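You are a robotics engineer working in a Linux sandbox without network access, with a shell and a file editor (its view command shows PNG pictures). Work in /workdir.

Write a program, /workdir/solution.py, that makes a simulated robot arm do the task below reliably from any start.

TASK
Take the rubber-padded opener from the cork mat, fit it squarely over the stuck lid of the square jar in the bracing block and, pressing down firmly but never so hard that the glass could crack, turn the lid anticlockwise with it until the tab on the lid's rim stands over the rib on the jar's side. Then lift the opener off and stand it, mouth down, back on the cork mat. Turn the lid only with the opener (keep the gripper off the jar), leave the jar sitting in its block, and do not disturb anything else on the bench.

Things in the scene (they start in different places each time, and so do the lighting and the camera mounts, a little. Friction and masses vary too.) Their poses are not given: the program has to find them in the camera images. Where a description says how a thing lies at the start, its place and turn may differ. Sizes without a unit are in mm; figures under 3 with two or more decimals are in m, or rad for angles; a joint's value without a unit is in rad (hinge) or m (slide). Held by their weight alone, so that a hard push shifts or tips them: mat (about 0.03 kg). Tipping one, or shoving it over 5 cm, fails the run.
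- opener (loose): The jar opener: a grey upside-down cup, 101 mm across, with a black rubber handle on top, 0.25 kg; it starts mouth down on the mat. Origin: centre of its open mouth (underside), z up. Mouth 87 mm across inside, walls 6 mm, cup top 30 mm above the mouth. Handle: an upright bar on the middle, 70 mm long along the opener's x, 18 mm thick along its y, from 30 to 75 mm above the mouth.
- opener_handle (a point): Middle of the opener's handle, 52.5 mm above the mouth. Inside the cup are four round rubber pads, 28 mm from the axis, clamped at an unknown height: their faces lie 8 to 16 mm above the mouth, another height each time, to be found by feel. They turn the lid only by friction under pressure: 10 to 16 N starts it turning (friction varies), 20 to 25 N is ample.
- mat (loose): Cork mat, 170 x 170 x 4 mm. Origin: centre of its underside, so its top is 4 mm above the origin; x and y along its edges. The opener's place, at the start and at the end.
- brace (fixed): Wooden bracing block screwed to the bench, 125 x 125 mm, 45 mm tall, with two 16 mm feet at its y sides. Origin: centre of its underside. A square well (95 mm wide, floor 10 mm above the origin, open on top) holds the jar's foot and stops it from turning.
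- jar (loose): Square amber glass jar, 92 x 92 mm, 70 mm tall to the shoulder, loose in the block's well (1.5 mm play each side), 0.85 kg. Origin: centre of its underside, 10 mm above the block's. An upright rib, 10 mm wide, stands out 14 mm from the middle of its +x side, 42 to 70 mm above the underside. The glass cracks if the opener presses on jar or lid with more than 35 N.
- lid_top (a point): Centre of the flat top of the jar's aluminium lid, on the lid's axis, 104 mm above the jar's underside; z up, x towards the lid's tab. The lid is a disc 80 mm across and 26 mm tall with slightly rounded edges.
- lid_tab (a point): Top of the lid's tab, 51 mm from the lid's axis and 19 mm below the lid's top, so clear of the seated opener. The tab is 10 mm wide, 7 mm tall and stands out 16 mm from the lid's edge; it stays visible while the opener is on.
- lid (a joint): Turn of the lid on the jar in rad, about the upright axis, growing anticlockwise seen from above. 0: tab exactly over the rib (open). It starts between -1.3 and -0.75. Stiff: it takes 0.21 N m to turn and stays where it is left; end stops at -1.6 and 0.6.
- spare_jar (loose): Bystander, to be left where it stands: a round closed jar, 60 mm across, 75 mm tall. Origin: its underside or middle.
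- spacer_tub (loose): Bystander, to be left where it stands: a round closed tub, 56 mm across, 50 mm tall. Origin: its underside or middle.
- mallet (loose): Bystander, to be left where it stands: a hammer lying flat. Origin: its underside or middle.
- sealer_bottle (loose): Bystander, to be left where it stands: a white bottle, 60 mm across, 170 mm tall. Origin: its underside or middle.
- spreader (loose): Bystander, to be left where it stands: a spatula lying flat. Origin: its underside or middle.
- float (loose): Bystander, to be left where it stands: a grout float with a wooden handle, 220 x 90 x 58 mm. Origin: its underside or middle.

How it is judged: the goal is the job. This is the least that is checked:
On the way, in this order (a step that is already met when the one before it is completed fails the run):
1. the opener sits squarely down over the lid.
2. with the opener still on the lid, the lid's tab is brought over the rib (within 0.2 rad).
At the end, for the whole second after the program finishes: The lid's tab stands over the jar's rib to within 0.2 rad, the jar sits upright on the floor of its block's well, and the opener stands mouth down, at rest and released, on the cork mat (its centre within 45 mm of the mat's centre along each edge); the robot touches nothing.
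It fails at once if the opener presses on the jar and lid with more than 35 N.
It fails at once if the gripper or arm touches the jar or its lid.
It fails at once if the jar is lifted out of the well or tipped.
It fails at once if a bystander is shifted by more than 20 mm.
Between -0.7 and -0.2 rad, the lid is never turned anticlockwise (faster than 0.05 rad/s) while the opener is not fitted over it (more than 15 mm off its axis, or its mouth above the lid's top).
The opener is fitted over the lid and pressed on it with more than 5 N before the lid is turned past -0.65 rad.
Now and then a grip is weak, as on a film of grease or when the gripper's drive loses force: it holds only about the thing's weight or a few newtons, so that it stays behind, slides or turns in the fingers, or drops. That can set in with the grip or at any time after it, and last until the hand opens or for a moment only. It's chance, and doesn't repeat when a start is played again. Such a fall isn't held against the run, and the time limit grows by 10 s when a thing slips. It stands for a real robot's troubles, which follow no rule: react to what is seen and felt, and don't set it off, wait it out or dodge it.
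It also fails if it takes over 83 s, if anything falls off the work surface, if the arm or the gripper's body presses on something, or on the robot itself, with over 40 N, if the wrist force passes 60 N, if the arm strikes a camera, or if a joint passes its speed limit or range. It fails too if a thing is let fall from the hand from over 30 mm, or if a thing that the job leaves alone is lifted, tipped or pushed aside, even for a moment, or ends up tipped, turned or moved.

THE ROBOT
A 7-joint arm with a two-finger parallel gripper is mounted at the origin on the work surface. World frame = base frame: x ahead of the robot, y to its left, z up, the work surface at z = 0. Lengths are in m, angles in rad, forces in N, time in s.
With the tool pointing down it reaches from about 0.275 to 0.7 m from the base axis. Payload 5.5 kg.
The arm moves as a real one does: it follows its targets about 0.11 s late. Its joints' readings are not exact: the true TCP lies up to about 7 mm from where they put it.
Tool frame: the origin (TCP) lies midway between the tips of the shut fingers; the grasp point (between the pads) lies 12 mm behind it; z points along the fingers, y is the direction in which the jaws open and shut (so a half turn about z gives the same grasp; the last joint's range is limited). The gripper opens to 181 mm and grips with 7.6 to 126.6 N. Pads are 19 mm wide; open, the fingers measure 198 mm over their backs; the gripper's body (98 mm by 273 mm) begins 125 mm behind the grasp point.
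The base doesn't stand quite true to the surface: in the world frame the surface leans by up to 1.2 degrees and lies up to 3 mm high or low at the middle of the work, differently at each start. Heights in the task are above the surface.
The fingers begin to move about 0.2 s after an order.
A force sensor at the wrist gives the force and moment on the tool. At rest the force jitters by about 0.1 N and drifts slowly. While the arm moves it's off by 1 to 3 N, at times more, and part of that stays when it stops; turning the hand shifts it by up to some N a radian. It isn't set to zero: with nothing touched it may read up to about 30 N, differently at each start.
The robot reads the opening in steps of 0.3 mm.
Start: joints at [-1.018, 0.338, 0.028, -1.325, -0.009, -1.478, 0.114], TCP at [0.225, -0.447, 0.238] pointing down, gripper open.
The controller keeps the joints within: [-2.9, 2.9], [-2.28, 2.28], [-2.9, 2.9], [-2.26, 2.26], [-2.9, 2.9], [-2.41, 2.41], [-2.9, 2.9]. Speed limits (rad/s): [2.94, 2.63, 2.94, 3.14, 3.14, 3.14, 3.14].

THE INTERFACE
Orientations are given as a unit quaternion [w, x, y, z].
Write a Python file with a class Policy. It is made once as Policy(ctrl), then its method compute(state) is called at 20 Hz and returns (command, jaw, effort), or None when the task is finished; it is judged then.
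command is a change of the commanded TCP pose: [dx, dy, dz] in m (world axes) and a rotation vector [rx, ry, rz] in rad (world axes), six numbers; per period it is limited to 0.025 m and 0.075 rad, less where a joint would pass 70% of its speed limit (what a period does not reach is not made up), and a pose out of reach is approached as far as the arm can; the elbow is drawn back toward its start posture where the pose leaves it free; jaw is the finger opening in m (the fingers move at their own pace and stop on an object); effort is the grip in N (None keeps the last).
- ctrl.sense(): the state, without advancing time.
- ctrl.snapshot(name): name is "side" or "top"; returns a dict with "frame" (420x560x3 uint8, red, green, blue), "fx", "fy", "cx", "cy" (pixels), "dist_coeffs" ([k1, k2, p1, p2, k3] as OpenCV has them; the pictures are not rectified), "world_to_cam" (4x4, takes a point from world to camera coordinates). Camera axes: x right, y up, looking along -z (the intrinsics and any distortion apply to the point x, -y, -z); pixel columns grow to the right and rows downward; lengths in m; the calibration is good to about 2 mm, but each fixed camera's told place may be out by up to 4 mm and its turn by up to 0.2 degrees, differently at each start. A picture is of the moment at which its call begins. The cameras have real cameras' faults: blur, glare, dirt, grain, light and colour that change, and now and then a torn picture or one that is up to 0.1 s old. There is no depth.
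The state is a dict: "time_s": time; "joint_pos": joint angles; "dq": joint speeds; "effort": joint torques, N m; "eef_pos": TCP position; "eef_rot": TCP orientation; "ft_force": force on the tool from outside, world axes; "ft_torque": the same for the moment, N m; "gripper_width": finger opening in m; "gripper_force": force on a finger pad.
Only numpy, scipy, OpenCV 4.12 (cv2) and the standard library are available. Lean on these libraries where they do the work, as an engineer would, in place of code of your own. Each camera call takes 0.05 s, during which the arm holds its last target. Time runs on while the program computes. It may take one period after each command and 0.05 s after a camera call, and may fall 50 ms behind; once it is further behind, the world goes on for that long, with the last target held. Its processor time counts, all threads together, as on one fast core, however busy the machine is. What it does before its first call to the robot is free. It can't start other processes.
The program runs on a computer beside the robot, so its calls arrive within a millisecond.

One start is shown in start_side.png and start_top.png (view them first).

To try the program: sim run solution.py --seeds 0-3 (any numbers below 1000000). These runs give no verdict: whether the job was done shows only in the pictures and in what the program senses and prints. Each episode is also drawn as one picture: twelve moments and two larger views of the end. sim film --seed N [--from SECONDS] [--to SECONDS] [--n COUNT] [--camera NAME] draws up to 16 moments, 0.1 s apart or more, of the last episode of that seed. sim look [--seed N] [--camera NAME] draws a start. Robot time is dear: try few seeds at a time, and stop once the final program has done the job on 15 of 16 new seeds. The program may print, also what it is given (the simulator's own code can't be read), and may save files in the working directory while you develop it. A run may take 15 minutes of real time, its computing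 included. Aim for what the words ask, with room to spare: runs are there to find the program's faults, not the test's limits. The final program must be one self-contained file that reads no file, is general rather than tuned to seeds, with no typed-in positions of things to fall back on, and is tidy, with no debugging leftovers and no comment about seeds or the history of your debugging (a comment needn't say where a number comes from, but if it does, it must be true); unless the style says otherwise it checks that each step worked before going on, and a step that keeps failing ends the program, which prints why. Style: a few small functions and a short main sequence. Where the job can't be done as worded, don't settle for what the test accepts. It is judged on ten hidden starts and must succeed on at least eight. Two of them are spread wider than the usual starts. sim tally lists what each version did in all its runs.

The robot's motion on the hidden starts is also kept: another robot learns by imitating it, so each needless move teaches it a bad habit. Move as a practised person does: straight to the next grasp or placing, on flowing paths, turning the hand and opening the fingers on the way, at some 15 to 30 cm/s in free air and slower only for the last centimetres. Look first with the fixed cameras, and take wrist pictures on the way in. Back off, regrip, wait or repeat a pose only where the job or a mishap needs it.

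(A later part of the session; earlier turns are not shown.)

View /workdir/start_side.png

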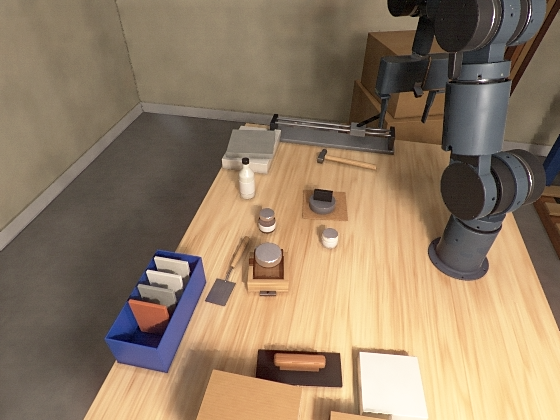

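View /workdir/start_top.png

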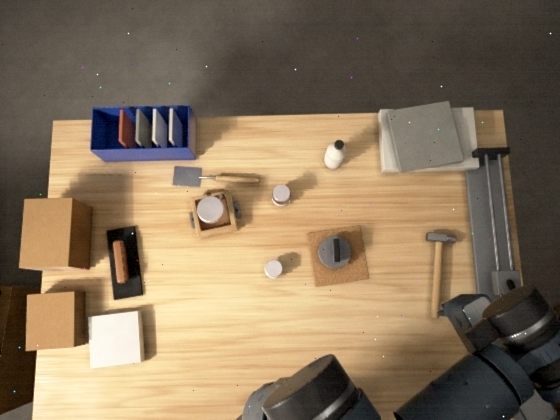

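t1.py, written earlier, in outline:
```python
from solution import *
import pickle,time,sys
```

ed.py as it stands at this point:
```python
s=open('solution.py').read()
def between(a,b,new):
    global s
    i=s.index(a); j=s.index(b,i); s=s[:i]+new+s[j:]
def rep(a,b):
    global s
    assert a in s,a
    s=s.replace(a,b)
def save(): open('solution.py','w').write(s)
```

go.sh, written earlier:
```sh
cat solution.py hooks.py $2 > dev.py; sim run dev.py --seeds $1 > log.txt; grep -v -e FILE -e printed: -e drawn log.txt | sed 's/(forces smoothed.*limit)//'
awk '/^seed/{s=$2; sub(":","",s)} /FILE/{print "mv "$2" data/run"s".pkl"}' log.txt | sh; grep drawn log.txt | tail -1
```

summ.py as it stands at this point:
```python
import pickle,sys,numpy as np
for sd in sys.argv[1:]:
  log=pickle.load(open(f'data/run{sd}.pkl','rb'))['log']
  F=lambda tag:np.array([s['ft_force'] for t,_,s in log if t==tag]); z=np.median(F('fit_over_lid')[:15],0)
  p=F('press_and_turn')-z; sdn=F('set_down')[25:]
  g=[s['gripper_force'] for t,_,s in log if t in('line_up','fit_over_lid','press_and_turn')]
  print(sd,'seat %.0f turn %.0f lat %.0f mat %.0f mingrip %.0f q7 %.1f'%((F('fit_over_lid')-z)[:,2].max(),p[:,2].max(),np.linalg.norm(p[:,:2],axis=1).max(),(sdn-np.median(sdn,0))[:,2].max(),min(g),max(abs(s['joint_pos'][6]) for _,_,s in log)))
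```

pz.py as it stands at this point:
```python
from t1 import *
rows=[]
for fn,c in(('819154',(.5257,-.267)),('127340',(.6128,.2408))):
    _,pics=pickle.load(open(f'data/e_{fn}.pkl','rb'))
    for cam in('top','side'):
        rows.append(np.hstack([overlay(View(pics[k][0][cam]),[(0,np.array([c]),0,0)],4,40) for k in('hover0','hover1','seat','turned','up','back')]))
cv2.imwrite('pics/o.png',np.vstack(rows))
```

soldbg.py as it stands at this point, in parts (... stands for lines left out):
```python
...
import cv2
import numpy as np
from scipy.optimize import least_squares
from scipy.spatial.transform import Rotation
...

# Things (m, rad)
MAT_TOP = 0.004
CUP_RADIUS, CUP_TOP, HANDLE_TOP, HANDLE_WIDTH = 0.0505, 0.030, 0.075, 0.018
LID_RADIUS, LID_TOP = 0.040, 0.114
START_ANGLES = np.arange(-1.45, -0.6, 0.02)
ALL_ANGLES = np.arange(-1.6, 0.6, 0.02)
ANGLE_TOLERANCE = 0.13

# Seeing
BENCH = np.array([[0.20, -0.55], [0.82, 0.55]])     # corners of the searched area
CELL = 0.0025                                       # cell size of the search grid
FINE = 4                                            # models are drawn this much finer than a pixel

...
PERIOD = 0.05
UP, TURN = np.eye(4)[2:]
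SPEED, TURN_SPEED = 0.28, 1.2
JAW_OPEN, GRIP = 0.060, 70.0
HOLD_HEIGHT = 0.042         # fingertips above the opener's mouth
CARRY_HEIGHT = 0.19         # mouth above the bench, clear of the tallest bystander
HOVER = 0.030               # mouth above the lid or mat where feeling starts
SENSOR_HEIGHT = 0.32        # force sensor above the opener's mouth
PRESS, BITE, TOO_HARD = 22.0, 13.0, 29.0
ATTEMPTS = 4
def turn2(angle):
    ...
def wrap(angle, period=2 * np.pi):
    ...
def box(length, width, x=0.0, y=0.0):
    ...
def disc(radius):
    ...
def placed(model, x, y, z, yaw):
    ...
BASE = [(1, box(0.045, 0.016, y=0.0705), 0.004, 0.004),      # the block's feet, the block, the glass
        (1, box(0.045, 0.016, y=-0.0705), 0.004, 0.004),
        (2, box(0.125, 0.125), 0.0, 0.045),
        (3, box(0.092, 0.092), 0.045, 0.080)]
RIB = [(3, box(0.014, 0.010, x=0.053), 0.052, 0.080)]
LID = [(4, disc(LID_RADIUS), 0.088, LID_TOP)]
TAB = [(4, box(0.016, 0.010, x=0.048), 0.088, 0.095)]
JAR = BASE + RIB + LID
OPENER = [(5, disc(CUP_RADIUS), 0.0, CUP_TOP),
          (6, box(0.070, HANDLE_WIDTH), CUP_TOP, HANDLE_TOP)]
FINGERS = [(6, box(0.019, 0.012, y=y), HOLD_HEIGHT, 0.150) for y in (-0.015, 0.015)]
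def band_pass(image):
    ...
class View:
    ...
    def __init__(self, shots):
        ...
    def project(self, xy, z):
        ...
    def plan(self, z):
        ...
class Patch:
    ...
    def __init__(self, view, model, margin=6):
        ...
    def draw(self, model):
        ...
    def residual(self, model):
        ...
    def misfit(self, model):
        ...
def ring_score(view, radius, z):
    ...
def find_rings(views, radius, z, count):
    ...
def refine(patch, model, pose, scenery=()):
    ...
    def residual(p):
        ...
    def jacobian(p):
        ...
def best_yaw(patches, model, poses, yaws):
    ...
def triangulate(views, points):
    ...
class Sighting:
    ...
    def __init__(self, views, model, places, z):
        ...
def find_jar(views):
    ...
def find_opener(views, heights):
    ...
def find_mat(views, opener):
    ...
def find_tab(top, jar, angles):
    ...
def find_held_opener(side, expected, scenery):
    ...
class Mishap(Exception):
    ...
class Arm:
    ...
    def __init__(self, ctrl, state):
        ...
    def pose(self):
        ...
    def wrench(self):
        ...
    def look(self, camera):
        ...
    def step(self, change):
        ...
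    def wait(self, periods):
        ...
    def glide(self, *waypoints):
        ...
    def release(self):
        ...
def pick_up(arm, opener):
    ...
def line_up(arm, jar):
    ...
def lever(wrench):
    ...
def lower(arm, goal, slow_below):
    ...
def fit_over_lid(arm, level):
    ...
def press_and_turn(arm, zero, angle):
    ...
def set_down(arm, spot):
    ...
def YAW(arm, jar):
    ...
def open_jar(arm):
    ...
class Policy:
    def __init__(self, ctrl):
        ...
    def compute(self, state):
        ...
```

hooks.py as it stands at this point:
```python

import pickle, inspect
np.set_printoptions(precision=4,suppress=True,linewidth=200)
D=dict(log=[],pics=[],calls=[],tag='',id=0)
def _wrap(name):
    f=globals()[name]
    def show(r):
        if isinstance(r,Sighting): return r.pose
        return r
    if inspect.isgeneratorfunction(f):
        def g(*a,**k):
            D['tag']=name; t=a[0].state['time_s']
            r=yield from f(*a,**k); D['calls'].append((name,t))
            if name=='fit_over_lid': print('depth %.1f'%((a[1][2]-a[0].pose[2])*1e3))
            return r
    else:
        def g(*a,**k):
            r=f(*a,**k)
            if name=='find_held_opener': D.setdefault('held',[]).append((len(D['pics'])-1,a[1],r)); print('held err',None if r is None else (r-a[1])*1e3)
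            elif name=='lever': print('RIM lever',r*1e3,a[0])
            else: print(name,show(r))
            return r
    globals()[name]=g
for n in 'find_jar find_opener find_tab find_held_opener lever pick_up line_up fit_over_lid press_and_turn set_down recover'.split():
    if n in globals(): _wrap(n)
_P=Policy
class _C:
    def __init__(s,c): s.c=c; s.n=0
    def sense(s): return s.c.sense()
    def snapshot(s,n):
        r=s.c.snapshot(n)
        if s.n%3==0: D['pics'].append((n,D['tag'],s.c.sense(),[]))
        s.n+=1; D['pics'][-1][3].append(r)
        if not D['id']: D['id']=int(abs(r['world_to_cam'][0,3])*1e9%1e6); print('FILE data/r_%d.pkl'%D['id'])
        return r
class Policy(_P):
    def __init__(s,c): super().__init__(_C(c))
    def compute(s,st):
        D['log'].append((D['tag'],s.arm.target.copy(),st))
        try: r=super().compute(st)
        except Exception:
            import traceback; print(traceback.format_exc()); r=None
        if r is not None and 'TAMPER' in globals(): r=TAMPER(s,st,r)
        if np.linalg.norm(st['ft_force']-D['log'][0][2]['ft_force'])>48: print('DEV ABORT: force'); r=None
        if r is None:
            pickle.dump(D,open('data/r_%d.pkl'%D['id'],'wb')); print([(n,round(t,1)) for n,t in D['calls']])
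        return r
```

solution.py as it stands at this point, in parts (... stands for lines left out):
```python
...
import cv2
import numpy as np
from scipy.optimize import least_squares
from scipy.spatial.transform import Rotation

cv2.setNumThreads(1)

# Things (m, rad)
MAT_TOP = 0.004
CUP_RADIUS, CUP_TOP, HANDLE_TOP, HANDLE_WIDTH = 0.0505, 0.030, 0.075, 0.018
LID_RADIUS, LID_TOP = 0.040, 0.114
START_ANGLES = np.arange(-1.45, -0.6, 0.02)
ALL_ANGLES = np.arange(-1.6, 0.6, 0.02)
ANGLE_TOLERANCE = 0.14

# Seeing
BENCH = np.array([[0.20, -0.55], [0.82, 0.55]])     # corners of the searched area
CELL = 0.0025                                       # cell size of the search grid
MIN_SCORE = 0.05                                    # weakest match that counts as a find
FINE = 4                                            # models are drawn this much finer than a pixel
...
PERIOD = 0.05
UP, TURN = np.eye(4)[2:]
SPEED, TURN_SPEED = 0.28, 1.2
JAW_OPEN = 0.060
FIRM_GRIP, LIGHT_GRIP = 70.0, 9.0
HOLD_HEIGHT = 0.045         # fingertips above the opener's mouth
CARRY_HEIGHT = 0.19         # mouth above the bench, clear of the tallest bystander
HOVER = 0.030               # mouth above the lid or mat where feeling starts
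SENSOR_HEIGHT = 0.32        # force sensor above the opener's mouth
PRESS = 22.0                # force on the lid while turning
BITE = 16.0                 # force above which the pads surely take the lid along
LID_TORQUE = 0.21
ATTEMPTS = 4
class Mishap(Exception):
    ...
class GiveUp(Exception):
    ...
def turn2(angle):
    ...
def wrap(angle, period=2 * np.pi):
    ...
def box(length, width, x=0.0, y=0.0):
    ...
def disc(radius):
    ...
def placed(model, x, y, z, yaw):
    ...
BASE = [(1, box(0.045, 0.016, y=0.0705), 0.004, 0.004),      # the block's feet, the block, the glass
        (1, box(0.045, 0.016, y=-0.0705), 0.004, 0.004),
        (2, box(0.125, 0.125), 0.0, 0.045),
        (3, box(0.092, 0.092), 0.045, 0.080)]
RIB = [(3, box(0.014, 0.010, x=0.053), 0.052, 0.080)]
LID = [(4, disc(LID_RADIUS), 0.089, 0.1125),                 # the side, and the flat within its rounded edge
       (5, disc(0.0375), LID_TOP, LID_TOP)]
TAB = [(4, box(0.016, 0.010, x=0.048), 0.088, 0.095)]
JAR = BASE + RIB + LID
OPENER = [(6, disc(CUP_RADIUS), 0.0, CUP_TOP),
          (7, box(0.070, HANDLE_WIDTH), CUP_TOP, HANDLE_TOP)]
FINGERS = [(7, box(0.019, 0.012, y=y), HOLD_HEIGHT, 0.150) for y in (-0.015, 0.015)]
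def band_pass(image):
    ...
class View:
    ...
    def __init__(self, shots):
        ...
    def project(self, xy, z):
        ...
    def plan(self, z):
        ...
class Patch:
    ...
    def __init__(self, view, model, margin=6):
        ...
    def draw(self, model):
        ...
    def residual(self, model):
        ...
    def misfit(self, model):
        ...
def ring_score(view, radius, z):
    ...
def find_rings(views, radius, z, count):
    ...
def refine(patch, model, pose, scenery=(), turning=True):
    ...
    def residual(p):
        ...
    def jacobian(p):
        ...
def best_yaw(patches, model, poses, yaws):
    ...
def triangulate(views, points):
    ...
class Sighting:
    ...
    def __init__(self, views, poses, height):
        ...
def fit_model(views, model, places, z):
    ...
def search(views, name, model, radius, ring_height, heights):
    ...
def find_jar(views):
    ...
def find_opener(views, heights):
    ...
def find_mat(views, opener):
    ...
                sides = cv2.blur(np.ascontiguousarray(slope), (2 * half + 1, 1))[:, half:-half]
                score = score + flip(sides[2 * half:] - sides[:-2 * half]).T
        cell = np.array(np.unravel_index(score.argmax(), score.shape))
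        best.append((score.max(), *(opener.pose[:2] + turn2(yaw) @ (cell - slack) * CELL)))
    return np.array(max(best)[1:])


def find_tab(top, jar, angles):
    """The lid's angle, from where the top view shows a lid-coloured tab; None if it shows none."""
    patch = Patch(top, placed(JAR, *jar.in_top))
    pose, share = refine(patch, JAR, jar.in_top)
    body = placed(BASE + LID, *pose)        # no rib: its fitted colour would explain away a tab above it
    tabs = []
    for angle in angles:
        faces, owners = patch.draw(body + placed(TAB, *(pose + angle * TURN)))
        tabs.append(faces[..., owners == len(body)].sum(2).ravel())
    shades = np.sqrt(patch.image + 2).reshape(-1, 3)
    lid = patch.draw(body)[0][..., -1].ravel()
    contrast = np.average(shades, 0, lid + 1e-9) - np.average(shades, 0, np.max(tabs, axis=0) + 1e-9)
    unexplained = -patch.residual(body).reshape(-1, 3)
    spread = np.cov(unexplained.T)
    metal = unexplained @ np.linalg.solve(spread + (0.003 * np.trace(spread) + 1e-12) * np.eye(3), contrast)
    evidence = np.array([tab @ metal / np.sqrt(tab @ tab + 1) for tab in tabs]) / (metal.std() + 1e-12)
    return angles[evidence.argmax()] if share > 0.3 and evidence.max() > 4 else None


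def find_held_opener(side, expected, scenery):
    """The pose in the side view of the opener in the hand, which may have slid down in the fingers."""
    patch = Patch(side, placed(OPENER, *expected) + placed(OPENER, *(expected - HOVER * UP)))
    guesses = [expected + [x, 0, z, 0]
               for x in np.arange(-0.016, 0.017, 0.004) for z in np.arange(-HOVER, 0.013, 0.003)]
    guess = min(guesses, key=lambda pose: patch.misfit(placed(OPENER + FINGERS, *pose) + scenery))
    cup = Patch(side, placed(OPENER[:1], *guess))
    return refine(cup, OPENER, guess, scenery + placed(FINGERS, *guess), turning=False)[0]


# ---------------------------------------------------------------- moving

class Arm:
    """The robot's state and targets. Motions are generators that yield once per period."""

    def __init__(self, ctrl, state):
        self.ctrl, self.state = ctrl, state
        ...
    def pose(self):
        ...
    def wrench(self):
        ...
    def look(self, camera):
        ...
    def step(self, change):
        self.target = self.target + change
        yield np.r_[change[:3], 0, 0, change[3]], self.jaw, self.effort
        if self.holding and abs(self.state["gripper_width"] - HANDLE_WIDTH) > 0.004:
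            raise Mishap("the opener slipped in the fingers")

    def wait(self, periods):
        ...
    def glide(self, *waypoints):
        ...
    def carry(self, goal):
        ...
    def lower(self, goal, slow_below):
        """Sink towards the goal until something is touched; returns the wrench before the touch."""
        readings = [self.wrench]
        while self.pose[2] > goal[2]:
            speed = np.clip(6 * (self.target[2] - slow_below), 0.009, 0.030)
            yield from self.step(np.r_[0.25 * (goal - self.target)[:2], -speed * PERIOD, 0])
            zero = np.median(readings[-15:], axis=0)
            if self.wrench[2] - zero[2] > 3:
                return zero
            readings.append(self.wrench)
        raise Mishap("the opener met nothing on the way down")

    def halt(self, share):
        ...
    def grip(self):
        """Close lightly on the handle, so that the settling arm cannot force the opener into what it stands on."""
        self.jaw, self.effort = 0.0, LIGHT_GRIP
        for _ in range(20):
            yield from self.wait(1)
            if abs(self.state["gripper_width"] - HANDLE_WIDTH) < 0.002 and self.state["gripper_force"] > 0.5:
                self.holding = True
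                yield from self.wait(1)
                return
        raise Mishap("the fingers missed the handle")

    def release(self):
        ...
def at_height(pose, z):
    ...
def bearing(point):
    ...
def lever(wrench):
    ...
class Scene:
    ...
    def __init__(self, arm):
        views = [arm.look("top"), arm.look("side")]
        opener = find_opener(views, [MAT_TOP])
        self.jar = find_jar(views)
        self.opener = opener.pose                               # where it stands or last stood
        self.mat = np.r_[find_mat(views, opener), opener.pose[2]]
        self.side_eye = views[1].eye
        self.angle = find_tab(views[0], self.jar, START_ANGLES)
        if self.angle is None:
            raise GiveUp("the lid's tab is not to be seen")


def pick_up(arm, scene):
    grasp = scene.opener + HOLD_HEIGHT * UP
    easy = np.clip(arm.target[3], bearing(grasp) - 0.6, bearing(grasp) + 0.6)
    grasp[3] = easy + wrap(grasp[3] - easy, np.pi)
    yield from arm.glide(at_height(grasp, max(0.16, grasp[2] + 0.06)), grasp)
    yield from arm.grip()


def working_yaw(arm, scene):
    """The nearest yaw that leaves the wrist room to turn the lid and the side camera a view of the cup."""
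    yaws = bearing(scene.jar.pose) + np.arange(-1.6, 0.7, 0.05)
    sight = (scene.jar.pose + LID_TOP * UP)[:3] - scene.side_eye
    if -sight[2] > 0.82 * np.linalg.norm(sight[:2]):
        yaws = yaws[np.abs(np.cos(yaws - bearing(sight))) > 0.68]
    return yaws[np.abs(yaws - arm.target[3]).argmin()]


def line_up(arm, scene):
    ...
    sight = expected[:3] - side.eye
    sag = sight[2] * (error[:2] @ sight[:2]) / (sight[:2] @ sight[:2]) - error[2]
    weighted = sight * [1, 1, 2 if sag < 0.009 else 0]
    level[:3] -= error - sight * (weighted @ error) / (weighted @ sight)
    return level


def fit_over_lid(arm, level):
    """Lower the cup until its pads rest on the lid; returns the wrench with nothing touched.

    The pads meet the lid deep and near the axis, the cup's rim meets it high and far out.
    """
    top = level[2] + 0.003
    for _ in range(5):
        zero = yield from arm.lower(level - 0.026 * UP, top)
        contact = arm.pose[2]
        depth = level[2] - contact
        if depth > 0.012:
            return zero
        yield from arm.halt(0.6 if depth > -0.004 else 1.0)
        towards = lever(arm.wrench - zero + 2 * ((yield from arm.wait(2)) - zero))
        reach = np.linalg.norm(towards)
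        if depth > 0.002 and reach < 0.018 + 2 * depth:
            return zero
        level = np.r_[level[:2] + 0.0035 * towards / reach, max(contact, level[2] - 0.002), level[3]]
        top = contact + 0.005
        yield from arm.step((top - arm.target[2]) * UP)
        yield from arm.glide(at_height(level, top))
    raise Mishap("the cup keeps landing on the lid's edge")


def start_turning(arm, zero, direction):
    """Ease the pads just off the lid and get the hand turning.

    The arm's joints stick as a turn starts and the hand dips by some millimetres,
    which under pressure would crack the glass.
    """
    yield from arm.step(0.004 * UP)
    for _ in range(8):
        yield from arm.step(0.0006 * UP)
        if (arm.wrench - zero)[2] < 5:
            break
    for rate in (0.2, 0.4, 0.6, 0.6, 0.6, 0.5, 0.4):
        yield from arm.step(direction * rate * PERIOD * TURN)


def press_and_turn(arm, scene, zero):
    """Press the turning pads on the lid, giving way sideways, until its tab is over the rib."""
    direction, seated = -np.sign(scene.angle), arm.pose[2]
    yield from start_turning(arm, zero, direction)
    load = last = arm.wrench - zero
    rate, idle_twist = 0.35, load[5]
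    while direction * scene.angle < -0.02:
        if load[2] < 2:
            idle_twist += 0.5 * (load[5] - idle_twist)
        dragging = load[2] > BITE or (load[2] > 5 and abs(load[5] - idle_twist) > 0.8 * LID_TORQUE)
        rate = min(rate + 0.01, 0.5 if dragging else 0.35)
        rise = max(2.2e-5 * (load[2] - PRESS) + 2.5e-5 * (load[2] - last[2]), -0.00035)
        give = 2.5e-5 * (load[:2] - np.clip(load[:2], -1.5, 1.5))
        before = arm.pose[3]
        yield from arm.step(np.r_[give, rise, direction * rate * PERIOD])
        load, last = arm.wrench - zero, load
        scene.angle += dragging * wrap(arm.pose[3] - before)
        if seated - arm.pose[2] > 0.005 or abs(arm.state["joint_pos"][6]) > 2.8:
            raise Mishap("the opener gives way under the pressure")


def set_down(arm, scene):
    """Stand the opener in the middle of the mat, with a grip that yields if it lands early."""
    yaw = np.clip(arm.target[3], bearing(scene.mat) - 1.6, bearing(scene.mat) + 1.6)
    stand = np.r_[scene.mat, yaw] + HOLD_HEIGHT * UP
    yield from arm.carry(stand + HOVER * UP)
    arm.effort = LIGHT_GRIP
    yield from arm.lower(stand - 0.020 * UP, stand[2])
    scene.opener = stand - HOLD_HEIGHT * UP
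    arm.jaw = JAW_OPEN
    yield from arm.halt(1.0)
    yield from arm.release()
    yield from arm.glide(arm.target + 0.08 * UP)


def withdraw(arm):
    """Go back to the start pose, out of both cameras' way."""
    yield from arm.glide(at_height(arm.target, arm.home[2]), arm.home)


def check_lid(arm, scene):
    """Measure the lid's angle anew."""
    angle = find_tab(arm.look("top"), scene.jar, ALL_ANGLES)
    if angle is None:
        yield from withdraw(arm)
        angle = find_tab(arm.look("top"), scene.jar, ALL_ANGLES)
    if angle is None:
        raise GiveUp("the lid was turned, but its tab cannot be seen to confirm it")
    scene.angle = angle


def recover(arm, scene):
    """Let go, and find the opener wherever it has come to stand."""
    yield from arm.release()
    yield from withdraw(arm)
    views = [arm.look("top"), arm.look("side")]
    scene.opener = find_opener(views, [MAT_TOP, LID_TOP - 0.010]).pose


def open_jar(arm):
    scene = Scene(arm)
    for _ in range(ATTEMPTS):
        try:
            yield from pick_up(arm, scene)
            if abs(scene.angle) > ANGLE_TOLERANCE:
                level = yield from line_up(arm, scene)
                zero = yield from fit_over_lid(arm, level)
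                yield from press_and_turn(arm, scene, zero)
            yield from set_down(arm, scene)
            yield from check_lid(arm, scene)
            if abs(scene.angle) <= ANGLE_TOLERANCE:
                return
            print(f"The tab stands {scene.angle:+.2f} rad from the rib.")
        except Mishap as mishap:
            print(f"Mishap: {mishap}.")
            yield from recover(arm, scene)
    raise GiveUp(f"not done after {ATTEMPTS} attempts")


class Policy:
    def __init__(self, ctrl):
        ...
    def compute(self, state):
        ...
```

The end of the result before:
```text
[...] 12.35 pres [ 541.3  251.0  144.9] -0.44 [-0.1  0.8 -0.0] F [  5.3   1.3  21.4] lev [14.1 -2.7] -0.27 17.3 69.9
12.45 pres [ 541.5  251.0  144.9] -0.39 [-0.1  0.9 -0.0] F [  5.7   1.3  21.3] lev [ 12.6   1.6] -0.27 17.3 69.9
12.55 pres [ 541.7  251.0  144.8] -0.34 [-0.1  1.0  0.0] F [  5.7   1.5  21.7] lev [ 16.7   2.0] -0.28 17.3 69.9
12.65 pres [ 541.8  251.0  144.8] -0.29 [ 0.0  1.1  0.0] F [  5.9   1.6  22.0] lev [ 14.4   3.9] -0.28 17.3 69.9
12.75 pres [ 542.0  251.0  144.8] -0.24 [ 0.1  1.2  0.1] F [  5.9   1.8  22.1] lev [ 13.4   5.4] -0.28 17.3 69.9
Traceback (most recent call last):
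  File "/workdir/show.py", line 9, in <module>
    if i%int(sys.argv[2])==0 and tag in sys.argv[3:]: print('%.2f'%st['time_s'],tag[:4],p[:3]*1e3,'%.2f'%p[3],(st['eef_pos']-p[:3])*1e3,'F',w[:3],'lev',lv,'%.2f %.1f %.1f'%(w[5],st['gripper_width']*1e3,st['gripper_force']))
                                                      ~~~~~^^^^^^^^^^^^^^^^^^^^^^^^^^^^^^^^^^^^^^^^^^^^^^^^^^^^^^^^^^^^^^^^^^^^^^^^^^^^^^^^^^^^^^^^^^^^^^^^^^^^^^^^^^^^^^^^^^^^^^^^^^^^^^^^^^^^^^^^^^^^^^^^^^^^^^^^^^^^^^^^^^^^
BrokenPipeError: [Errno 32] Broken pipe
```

```bash
cd /workdir; cat > t10.py <<'E'
from t1 import *
s=open('solution.py').read()
ns={}; exec(s.replace("    return angles[evidence.argmax()] if","    return evidence,pose,share\n    return angles[evidence.argmax()] if"),ns)
ims=[]
for sd in sys.argv[1:]:
    D=pickle.load(open(f'data/run{sd}.pkl','rb')); V=[View(p[3]) for p in D['pics']]
    j=find_jar(V[:2]); v=[v for v,p in zip(V,D['pics']) if p[0]=='top'][-1]; A=ALL_ANGLES
    e0,p0,_=ns['find_tab'](V[0],j,A); e1,p,sh=ns['find_tab'](v,j,A); a0=A[e0.argmax()]; e2=e1-e0*(abs(A-a0)>.35)
    L=[st for t,_,st in D['log'] if t=='press_and_turn']; z=np.median([st['ft_force'][2] for t,_,st in D['log'] if t=='fit_over_lid'][-22:-6])
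    yaw=np.unwrap([Arm(None,st).pose[3] for st in L]); F=np.array([st['ft_force'][2]-z for st in L])
    cnt=(np.diff(yaw)*(F[1:]>12))[8:].sum()
    f=lambda e:'%5.2f %4.1f %4.1f'%(A[e.argmax()],e.max(),e[abs(A-A[e.argmax()])>.3].max())
    print(sd,'start %.2f counted-end %5.2f | raw'%(a0,a0+cnt),f(e1),'| diff',f(e2),'| share %.2f dyaw %.3f'%(sh,p[3]-p0[3]))
    g=np.mgrid[.08:-.03:220j,.055:-.055:220j].reshape(2,-1).T@turn2(p[3]).T+p[:2]; m=v.project(g,.095).reshape(220,220,2).astype('f4')
    im=cv2.remap(v.image[...,::-1].copy(),m,None,cv2.INTER_CUBIC); im=(im/np.percentile(im,99)*255).clip(0,255).astype('u1')
    for a in(-.2,0,.2): cv2.line(im,(int(110-125*np.sin(a)),int(160-125*np.cos(a))),(int(110-150*np.sin(a)),int(160-150*np.cos(a))),(0,200,0),1)
    cv2.putText(im,sd,(3,210),0,.6,(0,0,255),2); ims.append(im)
while len(ims)%6: ims.append(ims[0]*0)
cv2.imwrite('pics/o.png',np.vstack([np.hstack(ims[i:i+6]) for i in range(0,len(ims),6)]))
E
python3 t10.py 0 1 2 3 4 5
```

View /workdir/pics/o.png

```text
0 start -0.98 counted-end -0.02 | raw -0.04 18.3  1.9 | diff -0.02 23.9  3.4 | share 0.71 dyaw -0.002
1 start -1.06 counted-end  0.01 | raw  0.06  9.6  2.1 | diff  0.02 14.4  3.9 | share 0.65 dyaw 0.000
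2 start -0.90 counted-end  0.01 | raw -0.12  9.1  4.0 | diff -0.08 12.0  4.0 | share 0.73 dyaw 0.000
3 start -0.92 counted-end  0.06 | raw  0.12 11.6  2.9 | diff  0.08 15.6  5.0 | share 0.77 dyaw 0.002
4 start -0.78 counted-end -0.04 | raw -0.02 13.8  4.5 | diff  0.00 22.5  4.5 | share 0.76 dyaw -0.003
5 start -1.00 counted-end  0.02 | raw  0.02 13.7  1.9 | diff  0.00 18.0  6.5 | share 0.69 dyaw 0.007
```

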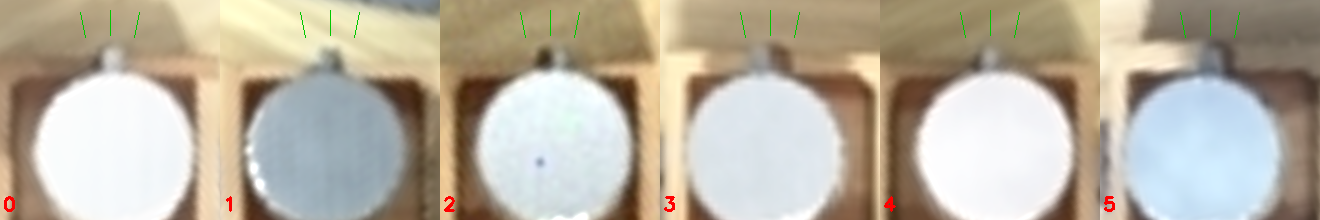

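```bash
cd /workdir; python3 - <<'E'
from ed import *
rep('''def find_tab(top, jar, angles):
    """The lid's angle, from where the top view shows a lid-coloured tab; None if it shows none."""''','''def tab_evidence(top, jar):
    """For each of LID_ANGLES, how clearly the top view shows a lid-coloured tab there; None if the jar is hidden."""''')
rep("    body = placed(BASE + LID","    if share < 0.3:\n        return None\n    body = placed(BASE + LID")
rep("for angle in angles:","for angle in LID_ANGLES:")
between("    evidence = np.array([tab @","def find_held","    return np.array([tab @ metal / np.sqrt(tab @ tab + 1) for tab in tabs]) / (metal.std() + 1e-12)\n\n\n")
between("START_ANGLES =","ANGLE_TOL","LID_ANGLES = np.arange(-1.6, 0.6, 0.02)\nSTUCK_RANGE = (-1.45, -0.6)     # the lid's angle at the start, with room to spare\n")
rep("LID_RADIUS, LID_TOP = 0.040, 0.114\n","LID_RADIUS, LID_TOP = 0.040, 0.114\nPAD_DEPTH = 0.012               # the pads' height above the mouth, give or take 4 mm\n")
rep('''# ---------------------------------------------------------------- moving''','''def opener_stands_at(side, pose):
    patch = Patch(side, placed(OPENER, *pose))
    offsets = np.arange(-0.009, 0.01, 0.003)
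    return min(patch.misfit(placed(OPENER, *(pose + [x, y, 0, 0]))) for x in offsets for y in offsets) < 0.78


# ---------------------------------------------------------------- moving''')
between("BITE =","ATTEMPTS","BITE = 12.0                 # force from which the pads take the lid along\n")
rep("            if self.wrench[2] - zero[2] > 3:","            if self.wrench[2] - zero[2] > (3 if speed < 0.03 else 6):      # the sensor errs more at speed")
rep("HANDLE_WIDTH) > 0.004","HANDLE_WIDTH) > 0.002")
rep("HANDLE_WIDTH) < 0.002","HANDLE_WIDTH) < 0.0012")
between("        self.angle = find_tab","def working_yaw",'''        evidence = tab_evidence(views[0], self.jar)
        if evidence is None:
            raise GiveUp("the top camera does not show the lid's tab")
        stuck = (LID_ANGLES > STUCK_RANGE[0]) & (LID_ANGLES < STUCK_RANGE[1])
        self.angle = LID_ANGLES[stuck][evidence[stuck].argmax()]
        self.backdrop = evidence * (abs(LID_ANGLES - self.angle) > 0.35)    # evidence where no tab is


def pick_up(arm, scene):
    grasp = scene.opener + HOLD_HEIGHT * UP
    easy = np.clip(arm.target[3], bearing(grasp) - 0.6, bearing(grasp) + 0.6)
    grasp[3] = easy + wrap(grasp[3] - easy, np.pi)
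    if np.allclose(at_height(arm.target, 0), at_height(grasp, 0), atol=0.015):
        yield from arm.glide(grasp)
    else:
        yield from arm.glide(at_height(grasp, max(0.16, grasp[2] + 0.06)), grasp)
    yield from arm.grip()


''')
rep("if depth > 0.012:","if depth > PAD_DEPTH:")
rep("""            break
    for rate""","""            break
    arm.effort = FIRM_GRIP
    for rate""")
between("def press_and_turn","def set_down",'''def press_and_turn(arm, scene, zero):
    """Press the turning pads on the lid, giving way sideways, until its tab is over the rib."""
    direction, seated = -np.sign(scene.angle), arm.pose[2]
    yield from start_turning(arm, zero, direction)
    rate = 0.35
    load = last = arm.wrench - zero
    while direction * scene.angle < -0.03:
        biting = load[2] > BITE
        rate = min(rate + 0.01, 0.5 if biting else 0.35)
        rise = max(2.2e-5 * (load[2] - PRESS) + 2.5e-5 * (load[2] - last[2]), -0.00035)
        give = 2.5e-5 * (load[:2] - np.clip(load[:2], -1.5, 1.5))
        before = arm.pose[3]
        yield from arm.step(np.r_[give, rise, direction * rate * PERIOD])
        load, last = arm.wrench - zero, load
        scene.angle += biting * wrap(arm.pose[3] - before)
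        if seated - arm.pose[2] > 0.005:
            raise Mishap("the handle slides in the fingers under the pressure")


def turn_lid(arm, scene, zero):
    """Turn the lid with the seated opener, taking a fresh grip on the spot if the first one gives."""
    seated = arm.pose[2]
    try:
        yield from press_and_turn(arm, scene, zero)
    except Mishap as mishap:
        print(f"Mishap: {mishap}.")
        yield from arm.release()
        yield from arm.glide(at_height(arm.target, min(seated, scene.jar.pose[2] + LID_TOP + HOLD_HEIGHT)))
        yield from arm.grip()
        yield from press_and_turn(arm, scene, zero)
    scene.opener = np.r_[scene.jar.pose[:3], arm.target[3]] + (LID_TOP - PAD_DEPTH) * UP


''')
rep('''under the pressure")
''','''under the pressure")
        if abs(arm.state["joint_pos"][6]) > 2.75:
            raise Mishap("the wrist can turn no further")
''')
between("def check_lid","def open_jar",'''def check_lid(arm, scene):
    """Measure the lid's angle anew, moving out of the way if the arm hides the tab."""
    for out_of_the_way in (False, True):
        if out_of_the_way:
            yield from withdraw(arm)
        evidence = tab_evidence(arm.look("top"), scene.jar)
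        if evidence is not None and (evidence - scene.backdrop).max() > 6:
            scene.angle = LID_ANGLES[(evidence - scene.backdrop).argmax()]
            return
    raise GiveUp("the lid was turned, but its tab cannot be seen to confirm it")


def recover(arm, scene):
    """Let go, and find the opener: where it was picked up if it stayed behind, else anywhere."""
    just_lifted = arm.holding and np.linalg.norm((arm.pose - scene.opener)[:2]) < 0.03
    yield from arm.release()
    if not (just_lifted and opener_stands_at(arm.look("side"), scene.opener)):
        yield from withdraw(arm)
        views = [arm.look("top"), arm.look("side")]
        scene.opener = find_opener(views, [MAT_TOP, LID_TOP - PAD_DEPTH]).pose


''')
rep("                yield from press_and_turn(arm, scene, zero)\n            yield from set_down","                yield from turn_lid(arm, scene, zero)\n            yield from set_down")
rep('''            if abs(scene.angle) <= ANGLE_TOLERANCE:
                return
            print(f"The tab stands {scene.angle:+.2f} rad from the rib.")
''','''            print(f"The opener is on the mat and the tab {scene.angle:+.2f} rad from the rib.")
            if abs(scene.angle) <= ANGLE_TOLERANCE:
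                return
''')
rep("ANGLE_TOLERANCE = 0.14","ANGLE_TOLERANCE = 0.13")
save()
h=open('hooks.py').read()
h=h.replace("find_tab find","opener_stands_at withdraw find").replace("print('RIM lever',r*1e3,a[0])","print('lever',(r*1e3).round(),'F',round(a[0][2]/3))")
open('hooks.py','w').write(h)
t=open('t10.py').read()
t=t[:t.index("s=open")]+t[t.index("ims=[]"):]
t=t.replace("ALL_ANGLES","LID_ANGLES").replace("e0,p0,_=ns['find_tab'](V[0],j,A); e1,p,sh=ns['find_tab'](v,j,A);","p0=j.in_top; p,sh=refine(Patch(v,placed(JAR,*p0)),JAR,p0); e0=tab_evidence(V[0],j); e1=tab_evidence(v,j); e1=e0*0 if e1 is None else e1;")
open('t10.py','w').write(t)
E
sh go.sh 6-13; python3 summ.py 6 7 8 9 10 11 12 13; python3 t10.py 6 7 8 9 10 11 12 13
```

View /workdir/pics/o.png

```text
seed 6: ran (23.22 s, 1.02 s of it while the program computed)
  peaks : {'wrist_N': 21.28, 'joint_speed': 0.22}
    find_opener [0.5332 0.3129 0.0052 2.9122]
    find_jar [ 0.4349 -0.1938  0.0032  6.1623]
    held err [-2.5978  0.036   6.      0.    ]
    depth 13.8
    The opener is on the mat and the tab +0.04 rad from the rib.
    [('pick_up', 0.3), ('line_up', 5.2), ('fit_over_lid', 8.6), ('press_and_turn', 12.0), ('set_down', 16.4)]
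seed 7: ran (21.03 s, 1.03 s of it while the program computed)
  peaks : {'wrist_N': 20.44, 'joint_speed': 0.28}
    find_opener [ 0.4605 -0.2338 -0.0033  0.0394]
    find_jar [0.5309 0.3368 0.0038 6.0098]
    held err [ 4.0306 -0.0403  6.      0.    ]
    depth 13.8
    The opener is on the mat and the tab -0.04 rad from the rib.
    [('pick_up', 0.3), ('line_up', 3.5), ('fit_over_lid', 7.1), ('press_and_turn', 10.5), ('set_down', 13.7)]
seed 8: ran (23.24 s, 1.04 s of it while the program computed)
  peaks : {'wrist_N': 21.35, 'joint_speed': 0.39}
    find_opener [0.627  0.2849 0.0042 2.0766]
    find_jar [ 0.6407 -0.1198  0.0061  0.2762]
    held err [-3.5644  1.154   6.      0.    ]
    lever [ 17. -26.] F 5
    depth 16.8
    The opener is on the mat and the tab +0.02 rad from the rib.
    [('pick_up', 0.3), ('line_up', 5.2), ('fit_over_lid', 8.2), ('press_and_turn', 13.2), ('set_down', 16.6)]
seed 9: ran (19.52 s, 0.92 s of it while the program computed)
  peaks : {'wrist_N': 21.18, 'joint_speed': 0.23}
    find_opener [ 0.5352 -0.2532 -0.0059  5.2881]
    find_jar [ 0.6456  0.1627 -0.0116  0.2854]
    held err [ 4.1216 -0.114  -3.      0.    ]
    depth 12.7
    The opener is on the mat and the tab +0.02 rad from the rib.
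    [('pick_up', 0.3), ('line_up', 3.5), ('fit_over_lid', 6.7), ('press_and_turn', 9.8), ('set_down', 12.9)]
seed 10: ran (22.28 s, 1.03 s of it while the program computed)
  peaks : {'wrist_N': 21.7, 'joint_speed': 0.26}
    find_opener [ 0.6139  0.2518 -0.0003  2.6487]
    find_jar [ 0.5594 -0.3347 -0.0057  5.9386]
    held err [-7.5096  3.0677  6.      0.    ]
    lever [1. 4.] F 12
    depth 10.4
    The opener is on the mat and the tab -0.04 rad from the rib.
    [('pick_up', 0.3), ('line_up', 5.2), ('fit_over_lid', 8.9), ('press_and_turn', 12.0), ('set_down', 15.1)]
seed 11: ran (23.12 s, 0.97 s of it while the program computed)
  peaks : {'wrist_N': 20.77, 'joint_speed': 0.24}
    find_opener [ 0.4053  0.259  -0.003   0.1259]
    find_jar [ 0.4331 -0.3374 -0.0009  5.8117]
    held err [-2.9317 -1.1234  6.      0.    ]
    depth 13.0
    The opener is on the mat and the tab -0.04 rad from the rib.
    [('pick_up', 0.3), ('line_up', 4.9), ('fit_over_lid', 8.6), ('press_and_turn', 12.0), ('set_down', 15.9)]
seed 12: ran (21.3 s, 1.05 s of it while the program computed)
  peaks : {'wrist_N': 22.64, 'joint_speed': 0.42}
    find_opener [ 0.4398 -0.1338  0.0039  3.1662]
    find_jar [0.4933 0.1161 0.     5.9713]
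    held err [0.5705 1.1396 0.     0.    ]
    lever [-3.  2.] F 8
    depth 10.7
    Mishap: the handle slides in the fingers under the pressure.
    The opener is on the mat and the tab -0.02 rad from the rib.
    [('pick_up', 0.3), ('line_up', 3.6), ('fit_over_lid', 6.2), ('press_and_turn', 12.5), ('set_down', 15.4)]
seed 13: ran (20.49 s, 0.99 s of it while the program computed)
  peaks : {'wrist_N': 20.22, 'joint_speed': 0.23}
    find_opener [ 0.4556 -0.0755  0.0064  0.5356]
    find_jar [0.4991 0.32   0.005  6.0471]
    held err [ 4.6664 -0.5565  3.      0.    ]
    depth 15.3
    The opener is on the mat and the tab +0.00 rad from the rib.
    [('pick_up', 0.3), ('line_up', 3.8), ('fit_over_lid', 6.8), ('press_and_turn', 10.3), ('set_down', 14.1)]
8 run
seed 13 drawn, picture: /workdir/pics/film_79_13.png
6 seat 12 turn 23 lat 7 mat 6 mingrip 9 q7 1.8
7 seat 7 turn 22 lat 5 mat 20 mingrip 9 q7 1.3
8 seat 7 turn 23 lat 7 mat 6 mingrip 9 q7 1.7
9 seat 7 turn 24 lat 7 mat 21 mingrip 9 q7 1.4
10 seat 12 turn 23 lat 8 mat 6 mingrip 9 q7 1.1
11 seat 10 turn 23 lat 8 mat 21 mingrip 9 q7 2.0
12 seat 8 turn 25 lat 7 mat 20 mingrip 0 q7 1.5
13 seat 10 turn 23 lat 5 mat 5 mingrip 9 q7 1.7
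6 start -1.18 counted-end -0.01 | raw  0.02 13.9  1.4 | diff  0.04 24.6  2.2 | share 0.67 dyaw 0.004
7 start -0.86 counted-end -0.01 | raw  0.00 22.5  0.8 | diff -0.04 30.7  6.2 | share 0.72 dyaw 0.008
8 start -0.94 counted-end  0.01 | raw -0.02  9.0  1.7 | diff  0.02 22.1  1.5 | share 0.79 dyaw -0.003
9 start -0.88 counted-end -0.00 | raw  0.58  8.7  2.5 | diff  0.02  7.6  4.0 | share 0.72 dyaw -0.007
10 start -0.86 counted-end -0.01 | raw -0.06 11.6  5.0 | diff -0.04 16.5  5.0 | share 0.74 dyaw -0.000
11 start -0.96 counted-end -0.01 | raw -0.06  6.5  5.7 | diff -0.04 13.2  5.7 | share 0.72 dyaw 0.005
12 start -0.76 counted-end -0.01 | raw  0.00 12.8  4.4 | diff -0.02 21.3  4.4 | share 0.69 dyaw 0.001
13 start -1.22 counted-end  0.00 | raw  0.02 16.2  2.5 | diff  0.00 17.7  6.4 | share 0.72 dyaw 0.006
```

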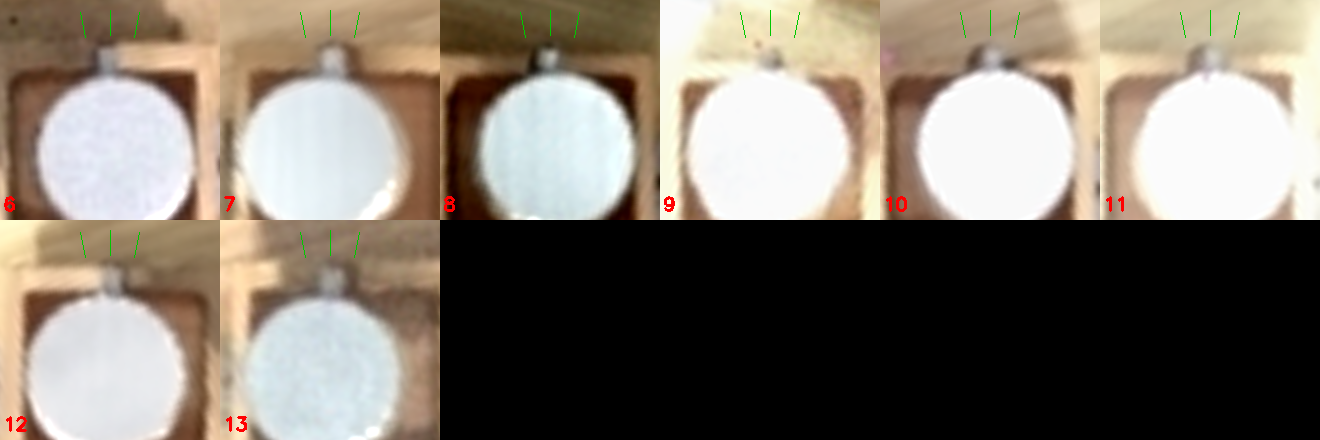

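```bash
cd /workdir; cat > t11.py <<'E'
from t1 import *
X=[]
for sd in sys.argv[1:]:
    D=pickle.load(open(f'data/run{sd}.pkl','rb')); V=[View(p[3]) for p in D['pics'][:2]]; j=find_jar(V)
    k,e,r=D['held'][0]; er=(r-e)[:3]; si=e[:3]-V[1].eye; sag=si[2]*(er[:2]@si[:2])/(si[:2]@si[:2])-er[2]
    i=[t for t,_,_ in D['log']].index('press_and_turn'); d=j.pose[2]+.159-D['log'][i-1][2]['eef_pos'][2]
    L=[s for t,_,s in D['log'][:i] if t=='fit_over_lid']; z=np.median([s['ft_force'][2] for s in L[:15]])
    first=[j.pose[2]+.159-s['eef_pos'][2] for s in L if s['ft_force'][2]-z>3]+[np.nan]
    X.append([sag*1e3,d*1e3]); print(sd,'jar y %.2f sag %.1f rawdepth %.1f first %.1f'%(j.pose[1],*X[-1],first[0]*1e3))
X=np.array(X); print(X.mean(0),X.std(0),np.polyfit(*X.T,1))
E
python3 t11.py $(seq 0 13)
python3 - <<'E'
from ed import *
between("    top = level[2] + 0.003","def start_turning",'''    zero = yield from arm.lower(level - 0.026 * UP, level[2] + 0.003)
    for _ in range(5):
        contact = arm.pose[2]
        depth = level[2] - contact
        if depth > PAD_DEPTH:
            return zero
        yield from arm.halt(0.6 if depth > -0.004 else 1.0)
        towards = lever(arm.wrench - zero + 2 * ((yield from arm.wait(2)) - zero))
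        reach = np.linalg.norm(towards)
        if depth > 0.002 and reach < 0.014 + 1.3 * depth:
            return zero
        shift = np.r_[0.0035 * towards / reach, 0, 0]
        level = at_height(level + shift, max(contact, level[2] - 0.002))
        above = at_height(level, contact + 0.005)
        yield from arm.step((above - arm.target) * UP)
        yield from arm.glide(above)
        walled_in = (arm.wrench - zero)[:2] @ towards / reach < -5      # the lid was inside the cup after all
        yield from arm.lower(level - walled_in * shift - 0.026 * UP, above[2])
        if walled_in and depth > 0.002:
            return zero
    raise Mishap("the cup keeps landing on the lid's edge")


''')
between("        if evidence is not None and","    raise GiveUp(\"the lid was",'''        if evidence is not None:
            evidence -= scene.backdrop + np.interp(abs(LID_ANGLES - scene.angle), [0.1, 0.4], [0, 3])
            if evidence.max() > 4.5:
                scene.angle = LID_ANGLES[evidence.argmax()]
                return
''')
rep('"""Measure the lid\'s angle anew, moving out of the way if the arm hides the tab."""','"""Measure the lid\'s angle anew, asking more evidence of a reading far from the turn that was felt."""')
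save()
E
cat > tamper.py <<'E'

T={}
def TAMPER(s,st,r):
    mode=T.setdefault('m',MODES[round(float(D['log'][0][2]['ft_force'][0])*0)] if len(MODES)==1 else None)
    L=[p for t,p,_ in D['log'] if t==D['tag']]
    if 't' not in T and D['tag']==mode[0] and len(L)>=mode[1]: T['t']=st['time_s']; print('TAMPER',mode)
    if 't' in T and st['time_s']<T['t']+mode[2] and r[1]==0: return r[0],0.019,r[2]
    return r
E
for m in "14 line_up 1 0.6" "15 set_down 1 0.6" "16 line_up 36 0.4"; do set -- $m; (cat tamper.py; echo "MODES=[('$2',$3,$4)]") > tm.py; sh go.sh $1 tm.py; done
```

```text
0 jar y -0.27 sag -0.7 rawdepth 11.9 first 11.5
1 jar y 0.24 sag -0.4 rawdepth 16.1 first 6.8
2 jar y -0.21 sag 1.8 rawdepth 12.8 first 12.8
3 jar y 0.25 sag 3.0 rawdepth 11.5 first 11.5
4 jar y -0.30 sag 0.1 rawdepth 9.5 first 9.3
5 jar y 0.28 sag -5.7 rawdepth 16.6 first 16.6
6 jar y -0.19 sag -6.0 rawdepth 16.7 first 16.7
7 jar y 0.34 sag -7.2 rawdepth 15.3 first 15.3
8 jar y -0.12 sag -4.6 rawdepth 18.9 first 6.4
9 jar y 0.16 sag 2.0 rawdepth 12.1 first 12.1
10 jar y -0.33 sag -3.6 rawdepth 12.3 first 12.1
11 jar y -0.34 sag -6.7 rawdepth 16.7 first 16.7
12 jar y 0.12 sag 1.0 rawdepth 10.4 first 10.0
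13 jar y 0.32 sag -4.4 rawdepth 16.3 first 16.3
[-2.241  14.0595] [3.4538 2.7887] [-0.5979 12.7196]
seed 14: ran (22.84 s, 0.89 s of it while the program computed)
  peaks : {'wrist_N': 21.04, 'joint_speed': 0.35}
    find_opener [ 0.6578 -0.1595  0.0072  2.6661]
    find_jar [ 0.4856  0.1488 -0.0008  0.3442]
    TAMPER ('line_up', 1, 0.6)
    Mishap: the opener slipped in the fingers.
    opener_stands_at True
    held err [-3.8872  2.4486 -3.      0.    ]
    depth 15.3
    The opener is on the mat and the tab +0.02 rad from the rib.
    [('pick_up', 0.3), ('recover', 4.9), ('pick_up', 5.5), ('line_up', 7.0), ('fit_over_lid', 9.8), ('press_and_turn', 13.2), ('set_down', 16.6)]
1 run
seed 14 drawn, picture: /workdir/pics/film_80_14.png
seed 15: ran (28.55 s, 1.3 s of it while the program computed)
  peaks : {'wrist_N': 20.93, 'joint_speed': 0.31}
    find_opener [0.5153 0.1804 0.0034 6.0521]
    find_jar [ 0.531  -0.2999 -0.0058  5.8279]
    held err [-4.1847 -0.0072  3.      0.    ]
    depth 13.1
    TAMPER ('set_down', 1, 0.6)
    Mishap: the opener slipped in the fingers.
    find_opener [ 0.5253 -0.2931  0.0987  1.4854]
    The opener is on the mat and the tab -0.02 rad from the rib.
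    [('pick_up', 0.3), ('line_up', 4.7), ('fit_over_lid', 8.0), ('press_and_turn', 11.2), ('withdraw', 16.6), ('recover', 16.2), ('pick_up', 19.4), ('set_down', 22.1)]
1 run
seed 15 drawn, picture: /workdir/pics/film_81_15.png
seed 16: stopped at 12.81 s: the force at the wrist passed 60 N (12.81 s, 1.11 s of it while the program computed)
  peaks : {'wrist_N': 64.07, 'joint_speed': 0.45}
    find_opener [ 0.6615 -0.1122  0.0062  3.6449]
    find_jar [0.533  0.062  0.003  6.1376]
    TAMPER ('line_up', 36, 0.4)
    held err [11.9974 -0.0158 12.      0.    ]
    Mishap: the opener slipped in the fingers.
    find_opener [ 0.548  -0.1673 -0.0069  1.0349]
1 run
seed 16 drawn, picture: /workdir/pics/film_82_16.png
mv: cannot stat 'data/r_244541.pkl': No such file or directory
```

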